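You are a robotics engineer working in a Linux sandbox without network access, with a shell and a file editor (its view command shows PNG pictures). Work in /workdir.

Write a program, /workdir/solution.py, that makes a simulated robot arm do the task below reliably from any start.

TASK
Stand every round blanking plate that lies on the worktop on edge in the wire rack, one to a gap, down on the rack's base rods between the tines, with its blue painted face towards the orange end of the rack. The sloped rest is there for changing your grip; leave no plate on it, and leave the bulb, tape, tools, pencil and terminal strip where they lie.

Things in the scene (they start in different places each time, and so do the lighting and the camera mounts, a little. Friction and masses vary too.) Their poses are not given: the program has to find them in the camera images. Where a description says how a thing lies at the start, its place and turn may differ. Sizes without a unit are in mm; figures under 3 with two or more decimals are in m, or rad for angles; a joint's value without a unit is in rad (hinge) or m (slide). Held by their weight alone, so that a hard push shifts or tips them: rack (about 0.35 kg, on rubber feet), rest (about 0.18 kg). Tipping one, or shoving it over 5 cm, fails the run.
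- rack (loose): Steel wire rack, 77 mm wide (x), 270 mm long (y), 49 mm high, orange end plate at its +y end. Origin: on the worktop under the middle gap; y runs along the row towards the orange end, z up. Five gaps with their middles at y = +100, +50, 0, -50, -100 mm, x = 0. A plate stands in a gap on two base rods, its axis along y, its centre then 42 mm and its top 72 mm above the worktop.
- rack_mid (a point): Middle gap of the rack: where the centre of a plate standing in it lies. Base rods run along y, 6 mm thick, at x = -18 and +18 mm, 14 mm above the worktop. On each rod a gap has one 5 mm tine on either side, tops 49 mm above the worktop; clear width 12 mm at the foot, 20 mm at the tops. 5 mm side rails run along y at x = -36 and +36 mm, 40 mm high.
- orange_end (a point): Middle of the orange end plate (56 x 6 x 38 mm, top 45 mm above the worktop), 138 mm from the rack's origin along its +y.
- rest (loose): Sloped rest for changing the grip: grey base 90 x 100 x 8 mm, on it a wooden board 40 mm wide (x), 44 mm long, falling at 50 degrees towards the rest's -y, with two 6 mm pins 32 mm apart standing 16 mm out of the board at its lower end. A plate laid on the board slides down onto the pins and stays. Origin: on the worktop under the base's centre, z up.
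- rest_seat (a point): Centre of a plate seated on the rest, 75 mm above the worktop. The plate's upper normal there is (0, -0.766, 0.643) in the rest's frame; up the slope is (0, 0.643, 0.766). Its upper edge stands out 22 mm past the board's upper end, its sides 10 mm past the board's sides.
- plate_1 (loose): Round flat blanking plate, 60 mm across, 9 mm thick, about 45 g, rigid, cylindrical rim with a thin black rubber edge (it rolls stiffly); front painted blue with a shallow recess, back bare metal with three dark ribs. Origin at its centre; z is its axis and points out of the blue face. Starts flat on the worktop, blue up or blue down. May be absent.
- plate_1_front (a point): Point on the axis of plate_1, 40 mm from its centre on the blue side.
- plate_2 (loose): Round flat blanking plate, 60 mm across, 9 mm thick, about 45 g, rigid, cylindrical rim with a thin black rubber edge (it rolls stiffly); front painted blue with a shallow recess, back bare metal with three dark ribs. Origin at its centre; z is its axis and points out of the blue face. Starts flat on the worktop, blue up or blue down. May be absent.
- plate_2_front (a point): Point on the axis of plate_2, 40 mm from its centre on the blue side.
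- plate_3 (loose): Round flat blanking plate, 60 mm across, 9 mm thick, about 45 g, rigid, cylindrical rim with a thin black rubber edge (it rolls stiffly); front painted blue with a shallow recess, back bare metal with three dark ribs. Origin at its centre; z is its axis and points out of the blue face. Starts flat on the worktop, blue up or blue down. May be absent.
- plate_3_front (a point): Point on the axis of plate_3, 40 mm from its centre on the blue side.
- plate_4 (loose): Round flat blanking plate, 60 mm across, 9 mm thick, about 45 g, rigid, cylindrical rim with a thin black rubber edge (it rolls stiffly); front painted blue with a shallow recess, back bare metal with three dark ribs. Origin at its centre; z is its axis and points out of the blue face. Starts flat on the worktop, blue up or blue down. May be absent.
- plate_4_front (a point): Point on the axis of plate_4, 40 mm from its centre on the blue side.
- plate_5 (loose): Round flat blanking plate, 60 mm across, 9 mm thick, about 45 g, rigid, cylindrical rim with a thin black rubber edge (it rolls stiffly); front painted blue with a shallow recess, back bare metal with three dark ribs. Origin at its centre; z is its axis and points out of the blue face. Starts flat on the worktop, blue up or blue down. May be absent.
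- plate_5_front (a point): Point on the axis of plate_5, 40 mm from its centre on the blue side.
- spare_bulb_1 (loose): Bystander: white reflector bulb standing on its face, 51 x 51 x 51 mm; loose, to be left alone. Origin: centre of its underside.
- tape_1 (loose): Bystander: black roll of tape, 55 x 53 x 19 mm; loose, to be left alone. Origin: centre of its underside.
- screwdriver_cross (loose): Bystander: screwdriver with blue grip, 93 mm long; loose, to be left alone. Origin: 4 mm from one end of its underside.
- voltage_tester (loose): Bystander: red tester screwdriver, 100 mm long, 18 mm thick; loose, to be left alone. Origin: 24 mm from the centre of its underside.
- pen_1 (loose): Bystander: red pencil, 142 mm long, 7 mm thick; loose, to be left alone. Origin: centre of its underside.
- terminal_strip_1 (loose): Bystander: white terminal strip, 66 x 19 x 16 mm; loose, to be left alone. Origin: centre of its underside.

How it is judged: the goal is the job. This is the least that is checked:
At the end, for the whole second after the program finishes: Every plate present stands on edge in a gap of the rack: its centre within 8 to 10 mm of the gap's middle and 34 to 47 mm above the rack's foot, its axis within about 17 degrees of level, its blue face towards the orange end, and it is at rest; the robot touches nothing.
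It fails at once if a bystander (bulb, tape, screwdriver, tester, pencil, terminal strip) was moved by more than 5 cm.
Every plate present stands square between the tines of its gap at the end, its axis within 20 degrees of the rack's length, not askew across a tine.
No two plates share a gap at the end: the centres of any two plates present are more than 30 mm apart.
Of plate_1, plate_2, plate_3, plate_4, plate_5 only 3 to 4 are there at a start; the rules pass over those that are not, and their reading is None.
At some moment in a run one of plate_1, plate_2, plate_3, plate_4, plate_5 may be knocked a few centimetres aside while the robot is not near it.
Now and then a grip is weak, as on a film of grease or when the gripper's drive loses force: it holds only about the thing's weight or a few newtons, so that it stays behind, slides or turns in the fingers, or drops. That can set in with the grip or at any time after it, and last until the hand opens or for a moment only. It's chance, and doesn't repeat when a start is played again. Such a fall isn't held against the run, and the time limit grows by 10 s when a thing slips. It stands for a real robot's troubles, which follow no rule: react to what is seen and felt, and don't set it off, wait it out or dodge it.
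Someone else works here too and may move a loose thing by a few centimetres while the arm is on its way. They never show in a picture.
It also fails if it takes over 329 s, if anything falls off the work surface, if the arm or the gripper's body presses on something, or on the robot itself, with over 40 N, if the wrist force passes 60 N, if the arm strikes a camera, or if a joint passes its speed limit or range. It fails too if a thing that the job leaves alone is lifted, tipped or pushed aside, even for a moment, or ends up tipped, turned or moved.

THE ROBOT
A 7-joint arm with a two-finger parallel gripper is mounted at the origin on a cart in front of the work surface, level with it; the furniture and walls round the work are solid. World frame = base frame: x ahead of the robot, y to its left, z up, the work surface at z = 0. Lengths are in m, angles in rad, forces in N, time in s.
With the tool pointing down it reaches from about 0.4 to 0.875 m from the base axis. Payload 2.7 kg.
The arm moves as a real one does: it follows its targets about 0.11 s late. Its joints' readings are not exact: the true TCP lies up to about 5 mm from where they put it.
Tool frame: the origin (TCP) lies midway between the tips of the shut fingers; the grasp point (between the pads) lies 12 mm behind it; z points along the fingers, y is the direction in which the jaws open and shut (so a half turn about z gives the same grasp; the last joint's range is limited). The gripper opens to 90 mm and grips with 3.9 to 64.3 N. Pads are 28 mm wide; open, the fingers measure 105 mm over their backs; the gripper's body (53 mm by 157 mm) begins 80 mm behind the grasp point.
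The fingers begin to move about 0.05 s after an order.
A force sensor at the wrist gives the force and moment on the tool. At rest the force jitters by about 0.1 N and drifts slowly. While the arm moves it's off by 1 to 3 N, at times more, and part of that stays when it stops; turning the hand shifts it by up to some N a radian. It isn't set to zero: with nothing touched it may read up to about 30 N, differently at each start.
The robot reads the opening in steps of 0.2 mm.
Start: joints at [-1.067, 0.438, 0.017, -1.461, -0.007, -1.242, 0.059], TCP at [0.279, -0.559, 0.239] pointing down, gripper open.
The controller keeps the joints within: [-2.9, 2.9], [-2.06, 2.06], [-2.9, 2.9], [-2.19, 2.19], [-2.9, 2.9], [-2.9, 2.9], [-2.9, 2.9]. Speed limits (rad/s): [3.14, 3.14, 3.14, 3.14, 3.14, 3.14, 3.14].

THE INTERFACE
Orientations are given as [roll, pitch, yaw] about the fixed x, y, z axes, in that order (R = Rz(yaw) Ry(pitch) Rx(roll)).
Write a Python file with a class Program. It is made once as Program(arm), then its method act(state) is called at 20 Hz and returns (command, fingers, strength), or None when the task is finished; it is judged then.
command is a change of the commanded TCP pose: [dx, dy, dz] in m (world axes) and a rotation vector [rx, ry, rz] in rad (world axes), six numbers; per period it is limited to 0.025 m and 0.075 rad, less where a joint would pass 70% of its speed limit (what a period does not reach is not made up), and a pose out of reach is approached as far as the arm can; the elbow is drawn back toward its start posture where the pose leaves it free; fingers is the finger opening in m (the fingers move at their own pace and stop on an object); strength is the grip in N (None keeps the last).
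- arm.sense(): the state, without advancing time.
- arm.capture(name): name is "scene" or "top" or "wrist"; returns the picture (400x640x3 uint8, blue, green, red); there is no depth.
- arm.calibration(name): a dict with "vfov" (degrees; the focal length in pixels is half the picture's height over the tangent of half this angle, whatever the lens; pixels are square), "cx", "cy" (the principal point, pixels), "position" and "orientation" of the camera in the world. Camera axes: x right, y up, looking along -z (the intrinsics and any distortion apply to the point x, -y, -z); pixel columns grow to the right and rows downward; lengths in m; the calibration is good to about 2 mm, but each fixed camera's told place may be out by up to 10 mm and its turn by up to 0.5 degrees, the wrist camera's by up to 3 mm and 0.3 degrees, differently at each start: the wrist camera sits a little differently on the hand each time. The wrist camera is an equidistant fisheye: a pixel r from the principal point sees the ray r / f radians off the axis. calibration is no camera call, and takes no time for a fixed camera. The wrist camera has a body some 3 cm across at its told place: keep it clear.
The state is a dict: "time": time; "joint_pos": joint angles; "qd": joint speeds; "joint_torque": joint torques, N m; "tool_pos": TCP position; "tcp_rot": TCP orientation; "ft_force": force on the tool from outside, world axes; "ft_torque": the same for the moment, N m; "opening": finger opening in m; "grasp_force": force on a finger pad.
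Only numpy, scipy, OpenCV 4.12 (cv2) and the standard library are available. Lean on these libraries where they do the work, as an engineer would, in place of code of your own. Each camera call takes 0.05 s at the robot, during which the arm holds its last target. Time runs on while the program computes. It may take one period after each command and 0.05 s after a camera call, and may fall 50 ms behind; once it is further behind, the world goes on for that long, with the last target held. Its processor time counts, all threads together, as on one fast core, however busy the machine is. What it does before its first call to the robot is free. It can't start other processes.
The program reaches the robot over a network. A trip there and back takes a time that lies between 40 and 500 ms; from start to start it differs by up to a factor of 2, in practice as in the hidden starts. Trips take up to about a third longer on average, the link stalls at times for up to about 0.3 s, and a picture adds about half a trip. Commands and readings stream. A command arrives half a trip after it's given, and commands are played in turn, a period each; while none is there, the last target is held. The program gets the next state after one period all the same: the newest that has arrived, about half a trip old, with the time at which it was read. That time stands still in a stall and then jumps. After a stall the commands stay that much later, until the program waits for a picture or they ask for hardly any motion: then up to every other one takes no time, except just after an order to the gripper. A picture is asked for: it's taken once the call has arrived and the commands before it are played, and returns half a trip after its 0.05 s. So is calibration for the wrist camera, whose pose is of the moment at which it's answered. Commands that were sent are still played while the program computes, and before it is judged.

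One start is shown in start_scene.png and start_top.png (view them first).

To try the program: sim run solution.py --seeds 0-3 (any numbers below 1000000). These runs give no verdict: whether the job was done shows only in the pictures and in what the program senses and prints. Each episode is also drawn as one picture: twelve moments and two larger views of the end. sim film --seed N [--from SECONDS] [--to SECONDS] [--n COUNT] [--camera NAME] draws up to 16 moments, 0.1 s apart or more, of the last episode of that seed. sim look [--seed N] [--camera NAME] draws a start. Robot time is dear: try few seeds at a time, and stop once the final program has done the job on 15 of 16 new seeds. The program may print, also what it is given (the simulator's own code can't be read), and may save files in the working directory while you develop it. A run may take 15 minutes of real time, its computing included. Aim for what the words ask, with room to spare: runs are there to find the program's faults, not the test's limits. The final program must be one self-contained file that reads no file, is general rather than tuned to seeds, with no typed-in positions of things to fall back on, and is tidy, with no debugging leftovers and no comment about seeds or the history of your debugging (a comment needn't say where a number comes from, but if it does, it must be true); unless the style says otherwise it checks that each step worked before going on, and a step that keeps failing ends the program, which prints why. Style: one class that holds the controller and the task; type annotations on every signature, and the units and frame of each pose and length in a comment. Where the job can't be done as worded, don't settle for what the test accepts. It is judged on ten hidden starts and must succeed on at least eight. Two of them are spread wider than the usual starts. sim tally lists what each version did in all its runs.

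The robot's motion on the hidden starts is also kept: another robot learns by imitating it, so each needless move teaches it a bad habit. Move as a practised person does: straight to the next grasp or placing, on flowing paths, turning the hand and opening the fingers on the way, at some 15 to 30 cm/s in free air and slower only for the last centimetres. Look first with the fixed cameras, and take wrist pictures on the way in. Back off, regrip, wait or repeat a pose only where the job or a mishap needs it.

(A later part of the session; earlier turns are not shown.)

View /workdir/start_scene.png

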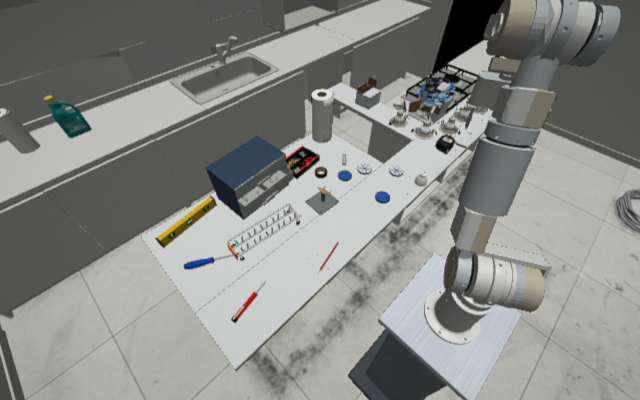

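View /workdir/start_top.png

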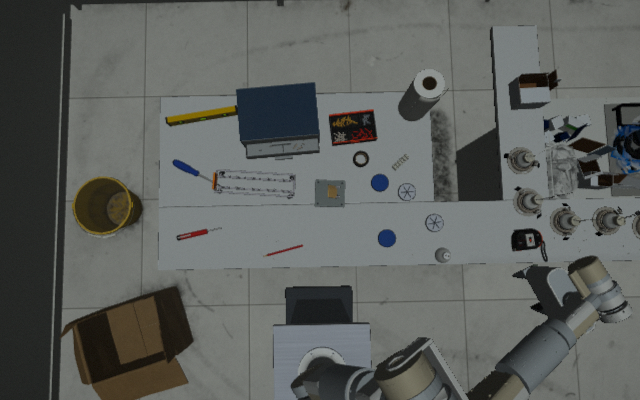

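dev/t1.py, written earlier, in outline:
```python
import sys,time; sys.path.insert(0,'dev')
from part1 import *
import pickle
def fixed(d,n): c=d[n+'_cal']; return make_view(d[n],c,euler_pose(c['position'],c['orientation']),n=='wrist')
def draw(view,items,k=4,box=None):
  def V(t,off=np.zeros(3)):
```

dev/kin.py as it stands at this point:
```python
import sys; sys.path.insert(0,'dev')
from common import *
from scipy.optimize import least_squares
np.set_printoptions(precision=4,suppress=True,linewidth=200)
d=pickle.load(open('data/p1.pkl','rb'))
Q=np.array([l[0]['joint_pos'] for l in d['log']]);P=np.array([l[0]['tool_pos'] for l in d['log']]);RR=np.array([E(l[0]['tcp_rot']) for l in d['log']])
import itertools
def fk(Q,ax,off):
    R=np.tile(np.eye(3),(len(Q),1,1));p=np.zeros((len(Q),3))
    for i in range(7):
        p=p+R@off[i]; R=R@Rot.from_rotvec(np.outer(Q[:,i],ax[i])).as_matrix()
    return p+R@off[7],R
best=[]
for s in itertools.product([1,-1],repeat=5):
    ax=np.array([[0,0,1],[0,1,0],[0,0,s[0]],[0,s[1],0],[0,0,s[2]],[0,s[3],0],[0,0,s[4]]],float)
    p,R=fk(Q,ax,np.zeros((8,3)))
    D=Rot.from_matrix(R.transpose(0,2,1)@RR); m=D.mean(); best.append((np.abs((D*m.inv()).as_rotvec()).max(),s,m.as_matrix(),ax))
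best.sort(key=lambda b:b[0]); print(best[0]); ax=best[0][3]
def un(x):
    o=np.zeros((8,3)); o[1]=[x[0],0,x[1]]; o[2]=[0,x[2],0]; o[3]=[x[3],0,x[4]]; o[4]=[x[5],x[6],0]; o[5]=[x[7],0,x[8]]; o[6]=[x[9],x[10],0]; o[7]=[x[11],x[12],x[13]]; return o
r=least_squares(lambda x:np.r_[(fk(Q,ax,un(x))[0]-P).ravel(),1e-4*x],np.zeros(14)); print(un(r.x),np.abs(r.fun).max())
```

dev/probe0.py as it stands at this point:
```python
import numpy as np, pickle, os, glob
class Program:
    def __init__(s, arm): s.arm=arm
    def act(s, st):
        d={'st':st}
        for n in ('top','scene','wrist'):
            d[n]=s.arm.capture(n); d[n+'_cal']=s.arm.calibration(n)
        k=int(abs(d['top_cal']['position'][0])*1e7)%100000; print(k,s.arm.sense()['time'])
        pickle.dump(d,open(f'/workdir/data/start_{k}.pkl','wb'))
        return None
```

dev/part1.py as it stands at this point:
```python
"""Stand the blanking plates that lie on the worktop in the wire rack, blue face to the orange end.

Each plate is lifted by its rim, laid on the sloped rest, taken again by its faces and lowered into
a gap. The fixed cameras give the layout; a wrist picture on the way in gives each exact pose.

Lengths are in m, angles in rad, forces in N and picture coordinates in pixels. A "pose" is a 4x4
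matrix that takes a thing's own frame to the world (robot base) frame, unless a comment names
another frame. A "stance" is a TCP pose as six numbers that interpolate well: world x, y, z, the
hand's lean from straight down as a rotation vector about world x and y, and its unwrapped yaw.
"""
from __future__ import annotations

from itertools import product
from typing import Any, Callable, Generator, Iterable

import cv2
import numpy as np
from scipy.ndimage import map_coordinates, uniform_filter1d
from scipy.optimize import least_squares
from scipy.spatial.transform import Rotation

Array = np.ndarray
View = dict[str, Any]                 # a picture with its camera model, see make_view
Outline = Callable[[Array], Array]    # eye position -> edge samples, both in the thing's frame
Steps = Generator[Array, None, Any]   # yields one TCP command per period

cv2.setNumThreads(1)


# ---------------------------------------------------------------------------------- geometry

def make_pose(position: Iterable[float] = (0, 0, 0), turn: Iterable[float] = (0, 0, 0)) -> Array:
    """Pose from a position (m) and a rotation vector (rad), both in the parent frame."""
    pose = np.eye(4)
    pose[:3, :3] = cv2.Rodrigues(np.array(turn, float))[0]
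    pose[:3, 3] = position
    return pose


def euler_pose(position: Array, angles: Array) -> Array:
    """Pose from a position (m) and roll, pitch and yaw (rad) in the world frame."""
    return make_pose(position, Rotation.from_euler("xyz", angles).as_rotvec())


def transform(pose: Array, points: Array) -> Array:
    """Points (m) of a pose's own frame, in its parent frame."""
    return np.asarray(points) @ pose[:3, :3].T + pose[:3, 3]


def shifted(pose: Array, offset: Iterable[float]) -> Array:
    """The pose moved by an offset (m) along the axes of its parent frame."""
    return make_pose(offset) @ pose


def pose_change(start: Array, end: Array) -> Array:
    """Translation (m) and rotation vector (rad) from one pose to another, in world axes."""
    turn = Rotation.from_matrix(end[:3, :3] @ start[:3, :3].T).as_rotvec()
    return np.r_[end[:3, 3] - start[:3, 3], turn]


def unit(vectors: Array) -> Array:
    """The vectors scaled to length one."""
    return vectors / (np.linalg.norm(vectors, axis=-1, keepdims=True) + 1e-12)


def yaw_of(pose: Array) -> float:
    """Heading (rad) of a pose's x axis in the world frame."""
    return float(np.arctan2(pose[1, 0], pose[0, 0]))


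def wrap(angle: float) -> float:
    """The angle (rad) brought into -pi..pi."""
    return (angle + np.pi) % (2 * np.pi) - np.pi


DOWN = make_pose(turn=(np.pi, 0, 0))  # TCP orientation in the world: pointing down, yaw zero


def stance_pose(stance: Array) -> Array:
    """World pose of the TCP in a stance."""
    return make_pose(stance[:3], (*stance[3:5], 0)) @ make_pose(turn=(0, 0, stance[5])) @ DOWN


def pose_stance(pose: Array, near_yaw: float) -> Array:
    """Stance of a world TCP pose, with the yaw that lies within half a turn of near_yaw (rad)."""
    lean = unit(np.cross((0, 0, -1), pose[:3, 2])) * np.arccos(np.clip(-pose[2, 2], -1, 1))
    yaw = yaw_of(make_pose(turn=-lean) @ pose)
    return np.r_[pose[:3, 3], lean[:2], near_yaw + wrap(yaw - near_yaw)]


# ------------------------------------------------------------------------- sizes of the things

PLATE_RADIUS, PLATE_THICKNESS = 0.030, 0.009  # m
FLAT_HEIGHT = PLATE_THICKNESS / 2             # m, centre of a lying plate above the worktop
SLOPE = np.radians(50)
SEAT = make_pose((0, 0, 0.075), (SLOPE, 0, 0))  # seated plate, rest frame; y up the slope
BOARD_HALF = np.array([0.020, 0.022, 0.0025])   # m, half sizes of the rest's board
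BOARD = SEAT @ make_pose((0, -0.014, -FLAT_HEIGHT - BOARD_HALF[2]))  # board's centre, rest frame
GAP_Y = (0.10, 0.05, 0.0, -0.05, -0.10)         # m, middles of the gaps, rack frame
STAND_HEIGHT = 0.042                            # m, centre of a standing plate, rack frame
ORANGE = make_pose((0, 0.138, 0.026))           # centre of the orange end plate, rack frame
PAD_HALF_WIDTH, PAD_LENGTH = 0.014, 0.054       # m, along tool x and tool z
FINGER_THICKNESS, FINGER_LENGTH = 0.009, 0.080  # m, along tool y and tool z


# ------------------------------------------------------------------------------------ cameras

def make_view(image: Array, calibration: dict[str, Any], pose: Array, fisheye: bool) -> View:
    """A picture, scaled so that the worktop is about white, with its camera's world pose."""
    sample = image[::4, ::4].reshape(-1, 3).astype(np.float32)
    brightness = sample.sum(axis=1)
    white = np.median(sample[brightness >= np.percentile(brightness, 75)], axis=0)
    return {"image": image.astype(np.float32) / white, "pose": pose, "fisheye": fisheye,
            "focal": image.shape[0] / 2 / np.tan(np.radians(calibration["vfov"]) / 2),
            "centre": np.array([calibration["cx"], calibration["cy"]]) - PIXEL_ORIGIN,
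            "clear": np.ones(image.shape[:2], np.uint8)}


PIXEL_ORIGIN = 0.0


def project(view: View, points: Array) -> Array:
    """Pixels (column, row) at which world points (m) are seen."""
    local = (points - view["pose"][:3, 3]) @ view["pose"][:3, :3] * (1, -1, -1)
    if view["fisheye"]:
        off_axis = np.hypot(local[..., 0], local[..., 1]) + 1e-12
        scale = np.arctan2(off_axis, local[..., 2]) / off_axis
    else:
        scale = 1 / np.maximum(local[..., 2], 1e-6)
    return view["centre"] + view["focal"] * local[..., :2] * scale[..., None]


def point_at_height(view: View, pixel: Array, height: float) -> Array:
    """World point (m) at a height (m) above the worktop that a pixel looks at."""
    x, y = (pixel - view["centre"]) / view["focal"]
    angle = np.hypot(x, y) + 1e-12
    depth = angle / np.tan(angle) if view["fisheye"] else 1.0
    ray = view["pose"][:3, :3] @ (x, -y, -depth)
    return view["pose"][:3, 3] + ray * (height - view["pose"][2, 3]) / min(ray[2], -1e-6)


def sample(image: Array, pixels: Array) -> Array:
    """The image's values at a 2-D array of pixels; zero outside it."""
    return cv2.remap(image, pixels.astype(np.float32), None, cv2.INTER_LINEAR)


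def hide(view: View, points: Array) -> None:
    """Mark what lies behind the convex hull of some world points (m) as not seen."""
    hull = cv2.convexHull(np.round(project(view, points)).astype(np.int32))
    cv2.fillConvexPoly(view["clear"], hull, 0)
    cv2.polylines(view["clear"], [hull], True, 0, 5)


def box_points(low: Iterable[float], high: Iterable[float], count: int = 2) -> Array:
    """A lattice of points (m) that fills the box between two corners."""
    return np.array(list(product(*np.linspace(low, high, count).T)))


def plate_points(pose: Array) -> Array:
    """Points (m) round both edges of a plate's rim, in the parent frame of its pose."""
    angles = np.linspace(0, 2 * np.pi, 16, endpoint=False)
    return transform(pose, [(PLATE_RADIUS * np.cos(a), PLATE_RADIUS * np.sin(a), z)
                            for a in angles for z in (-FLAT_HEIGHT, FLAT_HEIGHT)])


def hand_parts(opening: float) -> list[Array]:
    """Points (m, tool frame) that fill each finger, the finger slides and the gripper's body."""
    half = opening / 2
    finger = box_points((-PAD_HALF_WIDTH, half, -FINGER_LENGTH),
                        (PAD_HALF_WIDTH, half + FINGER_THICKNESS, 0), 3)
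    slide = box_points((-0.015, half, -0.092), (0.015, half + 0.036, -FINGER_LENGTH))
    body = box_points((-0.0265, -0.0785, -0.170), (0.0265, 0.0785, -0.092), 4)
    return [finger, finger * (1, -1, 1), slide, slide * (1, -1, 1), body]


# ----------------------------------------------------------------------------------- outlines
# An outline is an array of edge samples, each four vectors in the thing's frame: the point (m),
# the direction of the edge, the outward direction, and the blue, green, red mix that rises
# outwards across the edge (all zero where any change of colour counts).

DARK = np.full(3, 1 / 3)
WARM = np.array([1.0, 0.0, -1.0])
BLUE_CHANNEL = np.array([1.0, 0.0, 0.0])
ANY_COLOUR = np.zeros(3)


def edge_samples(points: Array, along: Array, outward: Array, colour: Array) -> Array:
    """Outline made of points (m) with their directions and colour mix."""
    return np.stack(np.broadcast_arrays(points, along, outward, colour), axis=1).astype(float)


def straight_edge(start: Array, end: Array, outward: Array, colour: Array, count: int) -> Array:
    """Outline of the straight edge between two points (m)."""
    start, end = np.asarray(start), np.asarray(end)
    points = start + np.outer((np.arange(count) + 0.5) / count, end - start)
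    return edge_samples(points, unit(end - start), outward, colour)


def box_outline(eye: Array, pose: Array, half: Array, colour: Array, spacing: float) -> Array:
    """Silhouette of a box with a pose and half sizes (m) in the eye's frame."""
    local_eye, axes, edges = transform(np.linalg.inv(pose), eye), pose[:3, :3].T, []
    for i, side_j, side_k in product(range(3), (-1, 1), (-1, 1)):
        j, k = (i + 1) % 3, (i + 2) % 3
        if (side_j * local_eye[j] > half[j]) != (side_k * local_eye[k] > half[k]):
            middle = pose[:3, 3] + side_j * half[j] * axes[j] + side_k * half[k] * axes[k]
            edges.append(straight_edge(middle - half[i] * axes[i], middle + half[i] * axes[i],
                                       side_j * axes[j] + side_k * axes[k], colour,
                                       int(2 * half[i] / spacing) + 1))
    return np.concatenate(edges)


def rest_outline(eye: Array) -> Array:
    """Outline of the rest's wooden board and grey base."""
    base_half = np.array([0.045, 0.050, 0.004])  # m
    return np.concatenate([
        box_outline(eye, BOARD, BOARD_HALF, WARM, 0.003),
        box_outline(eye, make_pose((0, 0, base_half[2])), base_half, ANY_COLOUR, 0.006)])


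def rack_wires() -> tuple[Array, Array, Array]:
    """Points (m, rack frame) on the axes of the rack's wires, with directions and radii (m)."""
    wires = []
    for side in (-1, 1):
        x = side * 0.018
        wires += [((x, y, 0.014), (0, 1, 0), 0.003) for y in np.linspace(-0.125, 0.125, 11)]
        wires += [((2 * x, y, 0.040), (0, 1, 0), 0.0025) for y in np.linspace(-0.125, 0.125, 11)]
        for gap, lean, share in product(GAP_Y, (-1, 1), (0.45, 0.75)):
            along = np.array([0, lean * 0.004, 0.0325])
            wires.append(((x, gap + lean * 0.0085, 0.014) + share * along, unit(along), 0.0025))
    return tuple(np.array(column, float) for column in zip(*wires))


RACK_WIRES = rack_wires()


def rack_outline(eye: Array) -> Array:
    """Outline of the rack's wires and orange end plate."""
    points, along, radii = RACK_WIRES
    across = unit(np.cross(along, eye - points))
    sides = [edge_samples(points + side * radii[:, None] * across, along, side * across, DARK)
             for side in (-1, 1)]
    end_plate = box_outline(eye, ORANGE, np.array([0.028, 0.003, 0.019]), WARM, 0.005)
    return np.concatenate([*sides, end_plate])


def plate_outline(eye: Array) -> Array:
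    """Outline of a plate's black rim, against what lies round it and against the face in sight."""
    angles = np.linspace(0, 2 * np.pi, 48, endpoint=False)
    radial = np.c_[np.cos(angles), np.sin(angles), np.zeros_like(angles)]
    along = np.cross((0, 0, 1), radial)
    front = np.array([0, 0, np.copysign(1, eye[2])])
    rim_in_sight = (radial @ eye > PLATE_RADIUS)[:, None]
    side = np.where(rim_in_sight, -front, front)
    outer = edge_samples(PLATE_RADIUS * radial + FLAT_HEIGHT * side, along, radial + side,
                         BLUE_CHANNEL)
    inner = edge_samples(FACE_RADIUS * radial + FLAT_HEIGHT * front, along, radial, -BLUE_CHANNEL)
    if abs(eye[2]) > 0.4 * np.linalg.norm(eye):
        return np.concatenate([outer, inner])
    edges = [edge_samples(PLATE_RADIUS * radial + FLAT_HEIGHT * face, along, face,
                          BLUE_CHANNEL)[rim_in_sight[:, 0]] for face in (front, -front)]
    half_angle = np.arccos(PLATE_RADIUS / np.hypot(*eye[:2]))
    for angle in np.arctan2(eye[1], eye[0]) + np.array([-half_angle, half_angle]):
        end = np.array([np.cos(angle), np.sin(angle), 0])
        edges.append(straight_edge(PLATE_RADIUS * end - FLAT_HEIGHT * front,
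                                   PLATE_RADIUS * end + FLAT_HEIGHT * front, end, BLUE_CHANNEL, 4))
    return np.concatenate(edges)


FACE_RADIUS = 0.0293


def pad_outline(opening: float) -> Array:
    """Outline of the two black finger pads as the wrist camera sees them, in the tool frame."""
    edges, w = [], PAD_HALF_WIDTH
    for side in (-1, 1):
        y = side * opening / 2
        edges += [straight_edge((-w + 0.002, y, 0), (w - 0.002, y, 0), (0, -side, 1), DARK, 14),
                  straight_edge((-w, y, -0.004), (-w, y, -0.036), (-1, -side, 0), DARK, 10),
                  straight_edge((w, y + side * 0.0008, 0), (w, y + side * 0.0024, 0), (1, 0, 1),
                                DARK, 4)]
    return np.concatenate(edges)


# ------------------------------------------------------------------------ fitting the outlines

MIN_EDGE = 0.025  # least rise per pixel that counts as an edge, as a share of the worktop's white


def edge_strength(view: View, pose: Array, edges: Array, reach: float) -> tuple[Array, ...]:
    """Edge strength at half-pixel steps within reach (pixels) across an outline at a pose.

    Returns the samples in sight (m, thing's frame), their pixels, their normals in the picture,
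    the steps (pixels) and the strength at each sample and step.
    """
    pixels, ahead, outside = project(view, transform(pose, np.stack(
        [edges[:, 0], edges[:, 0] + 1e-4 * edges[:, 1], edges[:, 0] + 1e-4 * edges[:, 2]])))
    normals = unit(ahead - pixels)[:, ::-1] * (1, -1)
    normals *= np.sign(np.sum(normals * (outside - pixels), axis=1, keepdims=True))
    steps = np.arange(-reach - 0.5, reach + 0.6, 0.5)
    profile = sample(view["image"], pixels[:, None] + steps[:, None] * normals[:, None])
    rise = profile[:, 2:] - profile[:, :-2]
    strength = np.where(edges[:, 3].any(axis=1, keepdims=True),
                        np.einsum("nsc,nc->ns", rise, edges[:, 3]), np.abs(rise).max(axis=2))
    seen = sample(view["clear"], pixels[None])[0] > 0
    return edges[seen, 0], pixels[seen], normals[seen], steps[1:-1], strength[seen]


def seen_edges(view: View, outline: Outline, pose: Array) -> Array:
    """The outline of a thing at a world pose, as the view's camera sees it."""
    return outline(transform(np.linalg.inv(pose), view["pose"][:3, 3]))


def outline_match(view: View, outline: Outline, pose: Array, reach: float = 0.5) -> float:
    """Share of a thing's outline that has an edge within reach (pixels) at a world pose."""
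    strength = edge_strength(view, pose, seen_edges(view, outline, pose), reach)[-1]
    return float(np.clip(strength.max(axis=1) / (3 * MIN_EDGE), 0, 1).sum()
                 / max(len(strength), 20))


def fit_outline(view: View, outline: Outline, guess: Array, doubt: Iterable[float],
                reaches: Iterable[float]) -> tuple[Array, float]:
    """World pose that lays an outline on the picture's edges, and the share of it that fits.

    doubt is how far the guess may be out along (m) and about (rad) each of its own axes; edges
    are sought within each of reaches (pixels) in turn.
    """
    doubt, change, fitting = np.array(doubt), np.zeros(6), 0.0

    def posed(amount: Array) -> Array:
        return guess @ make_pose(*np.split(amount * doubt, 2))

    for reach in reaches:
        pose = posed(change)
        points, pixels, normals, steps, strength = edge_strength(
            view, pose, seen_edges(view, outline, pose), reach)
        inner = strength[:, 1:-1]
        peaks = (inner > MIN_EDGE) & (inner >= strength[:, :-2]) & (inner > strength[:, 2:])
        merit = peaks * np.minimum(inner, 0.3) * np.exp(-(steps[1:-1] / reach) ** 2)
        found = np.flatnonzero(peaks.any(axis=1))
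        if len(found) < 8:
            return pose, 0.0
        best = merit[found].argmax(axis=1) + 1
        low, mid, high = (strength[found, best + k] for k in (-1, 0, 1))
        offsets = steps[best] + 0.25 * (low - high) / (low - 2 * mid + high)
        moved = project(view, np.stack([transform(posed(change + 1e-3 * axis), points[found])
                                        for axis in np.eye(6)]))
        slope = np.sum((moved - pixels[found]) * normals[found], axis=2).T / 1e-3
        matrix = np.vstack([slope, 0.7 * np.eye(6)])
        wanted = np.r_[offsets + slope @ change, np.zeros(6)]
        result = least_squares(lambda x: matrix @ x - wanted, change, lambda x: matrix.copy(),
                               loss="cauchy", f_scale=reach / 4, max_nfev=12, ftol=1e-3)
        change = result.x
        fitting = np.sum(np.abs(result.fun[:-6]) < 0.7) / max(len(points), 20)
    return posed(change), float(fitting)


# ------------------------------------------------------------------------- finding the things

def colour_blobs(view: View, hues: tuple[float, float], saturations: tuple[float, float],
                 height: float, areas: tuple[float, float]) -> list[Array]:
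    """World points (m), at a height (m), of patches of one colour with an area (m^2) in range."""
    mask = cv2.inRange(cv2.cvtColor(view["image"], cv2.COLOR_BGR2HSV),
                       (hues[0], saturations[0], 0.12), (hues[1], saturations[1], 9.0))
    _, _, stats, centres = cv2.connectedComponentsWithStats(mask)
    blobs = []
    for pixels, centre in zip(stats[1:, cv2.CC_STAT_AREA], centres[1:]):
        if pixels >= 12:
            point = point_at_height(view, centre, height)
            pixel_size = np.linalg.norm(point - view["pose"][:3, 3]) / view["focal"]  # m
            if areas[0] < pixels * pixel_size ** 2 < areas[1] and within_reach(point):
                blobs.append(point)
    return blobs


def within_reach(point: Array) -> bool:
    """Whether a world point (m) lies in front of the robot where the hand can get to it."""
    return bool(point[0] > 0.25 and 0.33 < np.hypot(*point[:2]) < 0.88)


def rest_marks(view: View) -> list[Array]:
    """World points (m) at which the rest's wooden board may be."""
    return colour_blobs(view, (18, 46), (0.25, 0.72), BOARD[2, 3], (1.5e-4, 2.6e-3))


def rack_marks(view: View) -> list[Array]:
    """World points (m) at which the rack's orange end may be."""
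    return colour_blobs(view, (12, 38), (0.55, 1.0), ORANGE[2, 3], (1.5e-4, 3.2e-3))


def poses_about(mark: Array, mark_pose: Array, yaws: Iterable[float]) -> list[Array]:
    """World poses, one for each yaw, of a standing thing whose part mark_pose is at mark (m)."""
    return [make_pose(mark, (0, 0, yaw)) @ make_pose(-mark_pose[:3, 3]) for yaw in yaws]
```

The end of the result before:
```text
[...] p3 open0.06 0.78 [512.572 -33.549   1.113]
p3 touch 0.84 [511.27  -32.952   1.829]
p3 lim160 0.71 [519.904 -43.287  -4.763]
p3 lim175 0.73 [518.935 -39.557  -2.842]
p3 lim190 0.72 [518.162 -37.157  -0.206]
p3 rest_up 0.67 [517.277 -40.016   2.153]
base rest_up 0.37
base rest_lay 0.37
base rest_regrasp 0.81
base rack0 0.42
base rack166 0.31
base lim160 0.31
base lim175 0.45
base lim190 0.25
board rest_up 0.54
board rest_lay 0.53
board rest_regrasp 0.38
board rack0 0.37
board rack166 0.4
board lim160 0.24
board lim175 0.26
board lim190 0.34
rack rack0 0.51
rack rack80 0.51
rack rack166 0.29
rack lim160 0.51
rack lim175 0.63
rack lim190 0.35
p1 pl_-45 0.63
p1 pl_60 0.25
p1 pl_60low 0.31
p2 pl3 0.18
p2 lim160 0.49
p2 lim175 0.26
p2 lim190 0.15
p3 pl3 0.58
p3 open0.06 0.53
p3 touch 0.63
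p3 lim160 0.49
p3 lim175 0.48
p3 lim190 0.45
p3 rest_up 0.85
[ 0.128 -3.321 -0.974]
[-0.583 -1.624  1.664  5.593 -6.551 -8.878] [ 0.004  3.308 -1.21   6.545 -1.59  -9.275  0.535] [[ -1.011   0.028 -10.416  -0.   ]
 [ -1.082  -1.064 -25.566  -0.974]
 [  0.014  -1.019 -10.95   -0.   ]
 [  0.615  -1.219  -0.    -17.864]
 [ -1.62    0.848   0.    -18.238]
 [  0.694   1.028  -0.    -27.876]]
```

```bash
cd /workdir; cat > dev/pads.py <<'E'
import sys; sys.path.insert(0,'dev')
from t1 import *
P={p['tag']:p for p in pickle.load(open('data/p1.pkl','rb'))['pics']}
HE=make_pose((.0837,-.00265,-.18054))@euler_pose((0,0,0),(2.86168,-.00124,1.57014))
def pad(w,a,b,dy=0):
    e=[]
    for s in(-1,1):
        y=s*(w/2+dy)
        e+=[straight_edge((-a+.002,y,0),(a-.002,y,0),(0,-s,1),DARK,14),straight_edge((-a-(b-a)*.1,y,-.004),(-b,y,-.036),(-1,-s,0),DARK,10),straight_edge((a,y+s*.0008,0),(a,y+s*.0024,0),(1,0,1),DARK,4)]
    return np.concatenate(e)
S=[]
for k in range(32):
    d=pickle.load(open(f'data/start_{k}.pkl','rb'));S.append((make_view(d['wrist'],d['wrist_cal'],HE,True),d['st']['opening']))
Q=[(make_view(P[t]['im'],P[t]['cal'],HE,True),P[t]['st']['opening']) for t in ['pl_-45','pl_60','pl_60low','open0.06','open0.03','pl3','rest_up','rest_lay','rack80','lim160']]
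def run(S,*a):
    o=[]
    for v,w in S:
        f,s=fit_outline(v,lambda e:pad(w,*a),np.eye(4),[.003]*3+[0]*3,(8,4,2,2))
        pts,px,nr,st,G=edge_strength(v,f,pad(w,*a),2);G=np.maximum(G,0)**3;r=(G*st).sum(1)/(G.sum(1)+1e-12)
        o.append(np.r_[-f[:3,3]*1e3,s,r])
    return np.array(o)
for a in [(.0123,.0123,0),(.0123,.0135,0),(.0123,.0135,.0003)]:
    o=run(S,*a);print(a,o.mean(0)[:4],o.std(0)[:4],o.min(0)[:4],o.max(0)[:4]);print(np.median(o[:,4:],0).reshape(2,-1));print(run(Q,*a)[:,:4].T)
E
python3 dev/pads.py
```

```text
(0.0123, 0.0123, 0) [-1.15  0.58  3.36  0.9 ] [1.26 1.22 1.25 0.05] [-3.95 -1.83  0.75  0.73] [0.75 3.2  5.52 0.98]
[[-0.52 -0.35  0.47 -0.07 -0.63 -0.06  0.08 -0.69 -0.24  0.42 -0.05 -0.48  0.16  0.19  0.22  0.27  0.22  0.08  0.11  0.16  0.36  0.17  0.08  0.19  0.22  0.17  0.15  0.27]
 [-0.35 -0.34 -0.31 -0.19 -0.08 -0.19 -0.15 -0.31 -0.32 -0.27 -0.34 -0.21 -0.12 -0.18  0.3   0.3   0.32  0.32  0.29  0.35  0.33  0.3   0.3   0.33  0.23  0.21  0.23  0.26]]
[[ 0.29  0.27  0.31  0.59  0.71  0.25  0.26  0.27  1.59  0.78]
 [-0.4  -0.41 -0.41 -0.48 -0.61 -0.39 -0.39 -0.38 -0.77 -0.59]
 [ 3.56  3.58  3.51  2.78  2.19  3.53  3.59  3.52  0.02  2.03]
 [ 0.98  0.98  0.98  0.98  0.93  0.96  0.95  0.96  0.93  0.96]]
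(0.0123, 0.0135, 0) [-1.5   0.58  3.8   0.94] [1.28 1.21 1.23 0.03] [-4.33 -1.77  1.23  0.82] [0.41 3.19 5.93 0.98]
[[-0.4  -0.1   0.62 -0.03 -0.46  0.1   0.17 -0.54  0.06  0.58  0.03 -0.28  0.4   0.35  0.32  0.27  0.16  0.03 -0.12 -0.07 -0.13 -0.19 -0.15 -0.28 -0.05 -0.11 -0.08  0.09]
 [-0.17 -0.22 -0.15 -0.07  0.06 -0.04 -0.06 -0.1  -0.14 -0.19 -0.14 -0.03  0.01  0.02  0.39  0.33  0.28  0.2   0.13  0.08 -0.   -0.16 -0.23 -0.27 -0.02 -0.03 -0.01  0.07]]
[[-0.05 -0.02  0.01  0.28  0.59 -0.06 -0.04 -0.06  1.22  0.52]
 [-0.4  -0.4  -0.41 -0.49 -0.61 -0.4  -0.39 -0.39 -0.78 -0.61]
 [ 3.86  3.85  3.81  3.3   2.42  3.81  3.93  3.87  0.85  2.6 ]
 [ 0.96  0.98  0.98  1.    0.96  0.98  0.93  0.96  0.91  1.  ]]
(0.0123, 0.0135, 0.0003) [-0.95  0.57  2.52  0.93] [1.28 1.22 1.24 0.03] [-3.83 -1.81 -0.11  0.86] [0.95 3.21 4.68 0.98]
[[-0.44 -0.11  0.57 -0.13 -0.42  0.1   0.17 -0.58  0.09  0.55 -0.04 -0.27  0.34  0.31  0.39  0.38  0.22  0.05 -0.01 -0.06 -0.01 -0.13 -0.21 -0.28  0.01 -0.05 -0.04  0.11]
 [-0.21 -0.3  -0.18 -0.09  0.03 -0.08 -0.08 -0.18 -0.17 -0.21 -0.19 -0.06 -0.03 -0.03  0.44  0.38  0.34  0.26  0.17  0.15  0.05 -0.07 -0.14 -0.18  0.07  0.05  0.06  0.12]]
[[ 0.48  0.51  0.51  1.14  1.96  0.46  0.48  0.51  2.78  1.95]
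 [-0.42 -0.42 -0.44 -0.51 -0.67 -0.43 -0.42 -0.41 -0.84 -0.67]
 [ 2.63  2.6   2.54  1.29 -0.93  2.56  2.63  2.63 -2.92 -0.91]
 [ 0.96  0.96  0.98  1.    0.96  0.96  0.95  0.95  0.91  0.98]]
```

```bash
cd /workdir; python3 - <<'E'
s=open('dev/part1.py').read()
s=s.replace("SEAT = make_pose((0, 0, 0.075)","SEAT = make_pose((0, -0.003, 0.075)").replace("0.022, 0.0025])   #","0.022, 0.003])    #")
s=s.replace(" - PIXEL_ORIGIN,",",").replace("PIXEL_ORIGIN = 0.0\n\n\n","")
a=s.index("def pad_outline");b=s.index("# ---",a)
s=s[:a]+'''def pad_outline(opening: float) -> Array:
    """Outline of the two black pads of the open hand, in the tool frame."""
    edges, tip = [], 0.0123  # m, half width of a pad at its tip
    for side in (-1, 1):
        y = side * (opening / 2 + PAD_MARGIN)
        edges += [
            straight_edge((0.002 - tip, y, 0), (tip - 0.002, y, 0), (0, -side, 1), DARK, 14),
            straight_edge((-tip, y, -0.004), (-0.013, y, -0.036), (-1, -side, 0), DARK, 10),
            straight_edge((tip, y + side * 0.0008, 0), (tip, y + side * 0.0024, 0), (1, 0, 1),
                          DARK, 4)]
    return np.concatenate(edges)


PAD_MARGIN = 0.00085


'''+s[b:]
s=s.replace("    return [finger, finger * (1, -1, 1), slide, slide * (1, -1, 1), body]","    return [finger, finger * (1, -1, 1), slide, slide * (1, -1, 1), body]")
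s+='''

def survey(views: list[View], marks: Callable[[View], list[Array]], mark_pose: Array,
           outline: Outline, yaw_step: float) -> tuple[Array | None, float]:
    """World pose of a standing thing as the first view has it, and how well the views agree.

    Each patch of the thing's colour is tried at every yaw, in steps of yaw_step (rad).
    """
    yaws = np.arange(-np.pi, np.pi, yaw_step)
    other_marks = [marks(view) for view in views[1:]]
    best, best_match = None, 0.0
    for mark in marks(views[0]):
        twins = [min(found, key=lambda point: np.linalg.norm(point - mark), default=mark)
                 for found in other_marks]
        twins = [twin if np.linalg.norm(twin - mark) < 0.05 else mark for twin in twins]
        match = np.mean([[outline_match(view, outline, pose, 1.0)
                          for pose in poses_about(point, mark_pose, yaws)]
                         for view, point in zip(views, [mark, *twins])], axis=0)
        if match.max() > best_match:
            best, best_match = poses_about(mark, mark_pose, [yaws[match.argmax()]])[0], match.max()
    return best, best_match


MAP_STEP = 0.0025  # m per pixel of a plan


def plan_grid(centre: Array, half: tuple[float, float], height: float) -> Array:
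    """World points (m) of a plan about centre: rows run along x, columns along y."""
    x, y = (c + np.arange(-h, h + 1e-9, MAP_STEP) for c, h in zip(centre, half))
    return np.stack(np.broadcast_arrays(x[:, None], y, height), axis=-1)


def plate_templates() -> tuple[Array, list[Array]]:
    """Plans of a plate's blue face (how blue) and of its ribbed back at six turns (how dark)."""
    x, y, _ = np.moveaxis(plan_grid(np.zeros(2), (0.0375, 0.0375), 0), -1, 0)
    radius = np.hypot(x, y)
    rim = np.exp(-((radius - PLATE_RADIUS) / 0.003) ** 2)
    backs = []
    for turn in np.radians(np.arange(0, 60, 10)):
        off_rib = np.min([np.abs(x * np.sin(a) - y * np.cos(a))
                          for a in turn + np.radians([0, 60, 120])], axis=0)
        ribs = np.exp(-(off_rib / 0.003) ** 2) * (radius < 0.023)
        backs.append((rim + ribs).astype(np.float32))
    return (radius < PLATE_RADIUS).astype(np.float32), backs


BLUE_FACE, RIBBED_BACKS = plate_templates()


def blueness(image: Array) -> Array:
    """About 0.5 on blue paint and 0 on anything grey or black."""
    return (image[..., 0] - image[..., 2]) / (image[..., 0] + image[..., 2] + 0.1)


def lying_plates(view: View, centre: Array, half: tuple[float, float]) -> list[Array]:
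    """World poses (z out of the blue face) of the plates that lie flat within half (m) of centre."""
    grid = plan_grid(centre, half, PLATE_THICKNESS)
    plan = sample(view["image"], project(view, grid))
    blue, dark = blueness(plan), -cv2.GaussianBlur(plan.mean(axis=2), (0, 0), 0.6)
    margin = len(BLUE_FACE) // 2
    is_blue = cv2.blur(blue, (11, 11))[margin:-margin, margin:-margin] > 0.15
    front = cv2.matchTemplate(blue, BLUE_FACE, cv2.TM_CCOEFF_NORMED) * is_blue
    back = np.max([cv2.matchTemplate(dark, t, cv2.TM_CCOEFF_NORMED) for t in RIBBED_BACKS], axis=0)
    plates = []
    for match, least, flip in ((front, 0.78, 0.0), (back, 0.55, np.pi)):
        peaks = (match > least) & (match == cv2.dilate(match, np.ones((25, 25))))
        for row, column in np.argwhere(peaks):
            point = grid[row + margin, column + margin]
            if DEBUG: DEBUG.append((flip, match[row, column], point))
            if within_reach(point):
                plates.append(make_pose((*point[:2], FLAT_HEIGHT), (flip, 0, 0)))
    return plates


DEBUG = []
'''
open('dev/part1.py','w').write(s)
E
cat > dev/t2.py <<'E'
import sys; sys.path.insert(0,'dev')
from t1 import *
import part1
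ims=[];O=[]
for k in range(32):
    d=pickle.load(open(f'data/start_{k}.pkl','rb'));top=fixed(d,'top');sc=fixed(d,'scene');t0=time.time()
    part1.DEBUG[:]=[0]
    pl=lying_plates(top,(.58,0),(.36,.68));t1=time.time()
    rest,m1=survey([top,sc],rest_marks,BOARD,rest_outline,np.radians(8));t2=time.time()
    rack,m2=survey([top],rack_marks,ORANGE,rack_outline,np.radians(3));t3=time.time()
    print(k,[(int(f>0),round(float(m),2)) for f,m,p in part1.DEBUG[1:]],'rest',rest[:2,3],round(np.degrees(yaw_of(rest))),round(m1,2),len(rest_marks(top)),'rack',rack[:2,3],round(np.degrees(yaw_of(rack))),round(m2,2),len(rack_marks(top)),np.diff([t0,t1,t2,t3]))
    ims.append(cv2.resize(draw(top,[(rest_outline,rest),(rack_outline,rack)]+[(plate_outline,p) for p in pl],3)[390:840,420:1410],None,fx=.5,fy=.5,interpolation=cv2.INTER_AREA))
cv2.imwrite('m.png',np.vstack([np.hstack(ims[i:i+4]) for i in range(0,32,4)]))
E
python3 dev/t2.py
```

View /workdir/m.png

```text
0 [(0, 0.94), (0, 0.94), (1, 0.8)] rest [0.48 0.13] 20 0.99 5 rack [0.48 0.34] -15 0.91 3 [0.04 0.34 0.22]
1 [(0, 0.92), (0, 0.93), (0, 0.93), (1, 0.67)] rest [0.42 0.06] 12 1.0 4 rack [0.58 0.21] 12 0.98 6 [0.02 0.27 0.43]
2 [(0, 0.93), (0, 0.93), (1, 0.68)] rest [ 0.6  -0.05] -20 1.0 4 rack [0.54 0.23] -12 0.94 5 [0.03 0.26 0.36]
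3 [(0, 0.94), (0, 0.94), (0, 0.94), (1, 0.74)] rest [0.53 0.1 ] 4 1.0 6 rack [0.41 0.23] 3 0.95 3 [0.02 0.38 0.22]
4 [(0, 0.92), (0, 0.92), (1, 0.82), (1, 0.75)] rest [0.52 0.01] -4 0.99 4 rack [0.47 0.31] -12 0.97 4 [0.02 0.26 0.29]
5 [(0, 0.93), (0, 0.93), (1, 0.73)] rest [0.55 0.11] 4 0.99 7 rack [0.47 0.33] -6 0.98 4 [0.02 0.44 0.28]
6 [(0, 0.93), (0, 0.93), (1, 0.76), (1, 0.75)] rest [0.55 0.08] 20 0.99 3 rack [0.47 0.34] -3 0.97 2 [0.03 0.2  0.14]
7 [(0, 0.94), (0, 0.94), (1, 0.75)] rest [0.56 0.11] 28 0.99 3 rack [0.51 0.31] -9 0.95 4 [0.02 0.21 0.31]
8 [(0, 0.93), (0, 0.93), (0, 0.93)] rest [0.49 0.1 ] 20 1.0 7 rack [0.63 0.18] 6 0.9 4 [0.03 0.46 0.3 ]
9 [(0, 0.93), (0, 0.93), (1, 0.68)] rest [0.52 0.04] 36 0.99 3 rack [0.61 0.23] 6 0.97 3 [0.03 0.19 0.21]
10 [(0, 0.94), (0, 0.93), (1, 0.76), (1, 0.8)] rest [ 0.51 -0.  ] 12 0.97 3 rack [0.47 0.2 ] -9 0.9 2 [0.02 0.22 0.15]
11 [(0, 0.93), (0, 0.94), (0, 0.93)] rest [ 0.5  -0.09] -44 0.99 3 rack [0.6  0.17] -15 0.95 3 [0.03 0.19 0.2 ]
12 [(0, 0.92), (0, 0.92), (0, 0.92), (1, 0.81)] rest [0.55 0.04] 4 0.99 3 rack [0.49 0.31] -9 0.95 2 [0.02 0.19 0.14]
13 [(0, 0.94), (0, 0.93), (0, 0.93), (1, 0.8)] rest [0.54 0.1 ] -28 0.99 3 rack [0.54 0.32] -6 0.83 2 [0.03 0.19 0.14]
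14 [(0, 0.94), (0, 0.93), (0, 0.94), (1, 0.72)] rest [ 0.56 -0.  ] -12 1.0 4 rack [0.46 0.21] 12 0.89 3 [0.02 0.25 0.21]
15 [(0, 0.93), (1, 0.7), (1, 0.71)] rest [0.44 0.1 ] -12 0.99 3 rack [0.54 0.3 ] -12 0.84 2 [0.03 0.19 0.14]
16 [(0, 0.93), (0, 0.94), (0, 0.94), (1, 0.7)] rest [0.42 0.09] 20 0.99 4 rack [0.55 0.29] -6 0.94 3 [0.02 0.28 0.23]
17 [(0, 0.93), (0, 0.93), (1, 0.7), (1, 0.73)] rest [ 0.41 -0.12] -4 0.99 3 rack [0.56 0.11] -6 0.86 3 [0.02 0.2  0.23]
18 [(0, 0.92), (0, 0.92), (1, 0.71), (1, 0.72)] rest [0.52 0.05] 28 0.98 4 rack [0.49 0.29] -12 0.96 3 [0.03 0.25 0.21]
19 [(0, 0.93), (0, 0.93), (0, 0.92), (1, 0.76)] rest [ 0.46 -0.1 ] 12 0.99 4 rack [0.48 0.34] -12 0.96 2 [0.03 0.29 0.14]
20 [(0, 0.94), (0, 0.93), (1, 0.79)] rest [ 0.47 -0.05] 36 0.99 7 rack [0.5  0.23] 0 0.93 4 [0.02 0.5  0.29]
21 [(0, 0.93), (0, 0.94), (1, 0.71)] rest [0.57 0.07] -4 0.99 3 rack [0.49 0.32] -12 0.98 2 [0.03 0.21 0.15]
22 [(0, 0.93), (0, 0.93), (0, 0.93)] rest [0.42 0.08] 4 0.99 4 rack [0.59 0.13] 3 0.95 6 [0.03 0.26 0.44]
23 [(0, 0.94), (0, 0.93), (1, 0.82), (1, 0.75)] rest [ 0.52 -0.1 ] -44 0.98 7 rack [0.48 0.36] -12 0.97 3 [0.03 0.45 0.21]
24 [(0, 0.92), (0, 0.92), (1, 0.8), (1, 0.81)] rest [0.56 0.04] -4 0.98 3 rack [0.58 0.25] 0 0.92 2 [0.03 0.2  0.15]
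25 [(0, 0.93), (0, 0.93), (0, 0.93), (1, 0.65)] rest [0.46 0.08] 28 0.99 3 rack [0.42 0.32] -3 0.93 2 [0.03 0.21 0.15]
26 [(0, 0.93), (0, 0.93), (1, 0.72), (1, 0.75)] rest [0.44 0.08] -12 0.99 5 rack [0.62 0.16] 6 0.92 2 [0.02 0.35 0.15]
27 [(0, 0.93), (0, 0.93), (1, 0.68)] rest [0.53 0.06] -20 0.99 6 rack [0.57 0.27] -6 0.95 3 [0.03 0.44 0.23]
28 [(0, 0.92), (0, 0.93), (0, 0.93), (1, 0.81)] rest [0.46 0.07] 28 1.0 2 rack [0.46 0.38] -12 0.96 2 [0.02 0.15 0.15]
29 [(0, 0.92), (0, 0.92), (1, 0.77)] rest [0.45 0.08] -4 0.99 4 rack [0.64 0.15] -6 0.95 4 [0.03 0.27 0.3 ]
30 [(0, 0.93), (0, 0.93), (1, 0.68)] rest [ 0.45 -0.06] -28 0.99 5 rack [0.5  0.25] 3 0.93 3 [0.03 0.35 0.21]
31 [(0, 0.93), (1, 0.73), (1, 0.71)] rest [ 0.48 -0.12] -52 0.99 5 rack [0.55 0.16] 0 0.89 3 [0.03 0.34 0.23]
```

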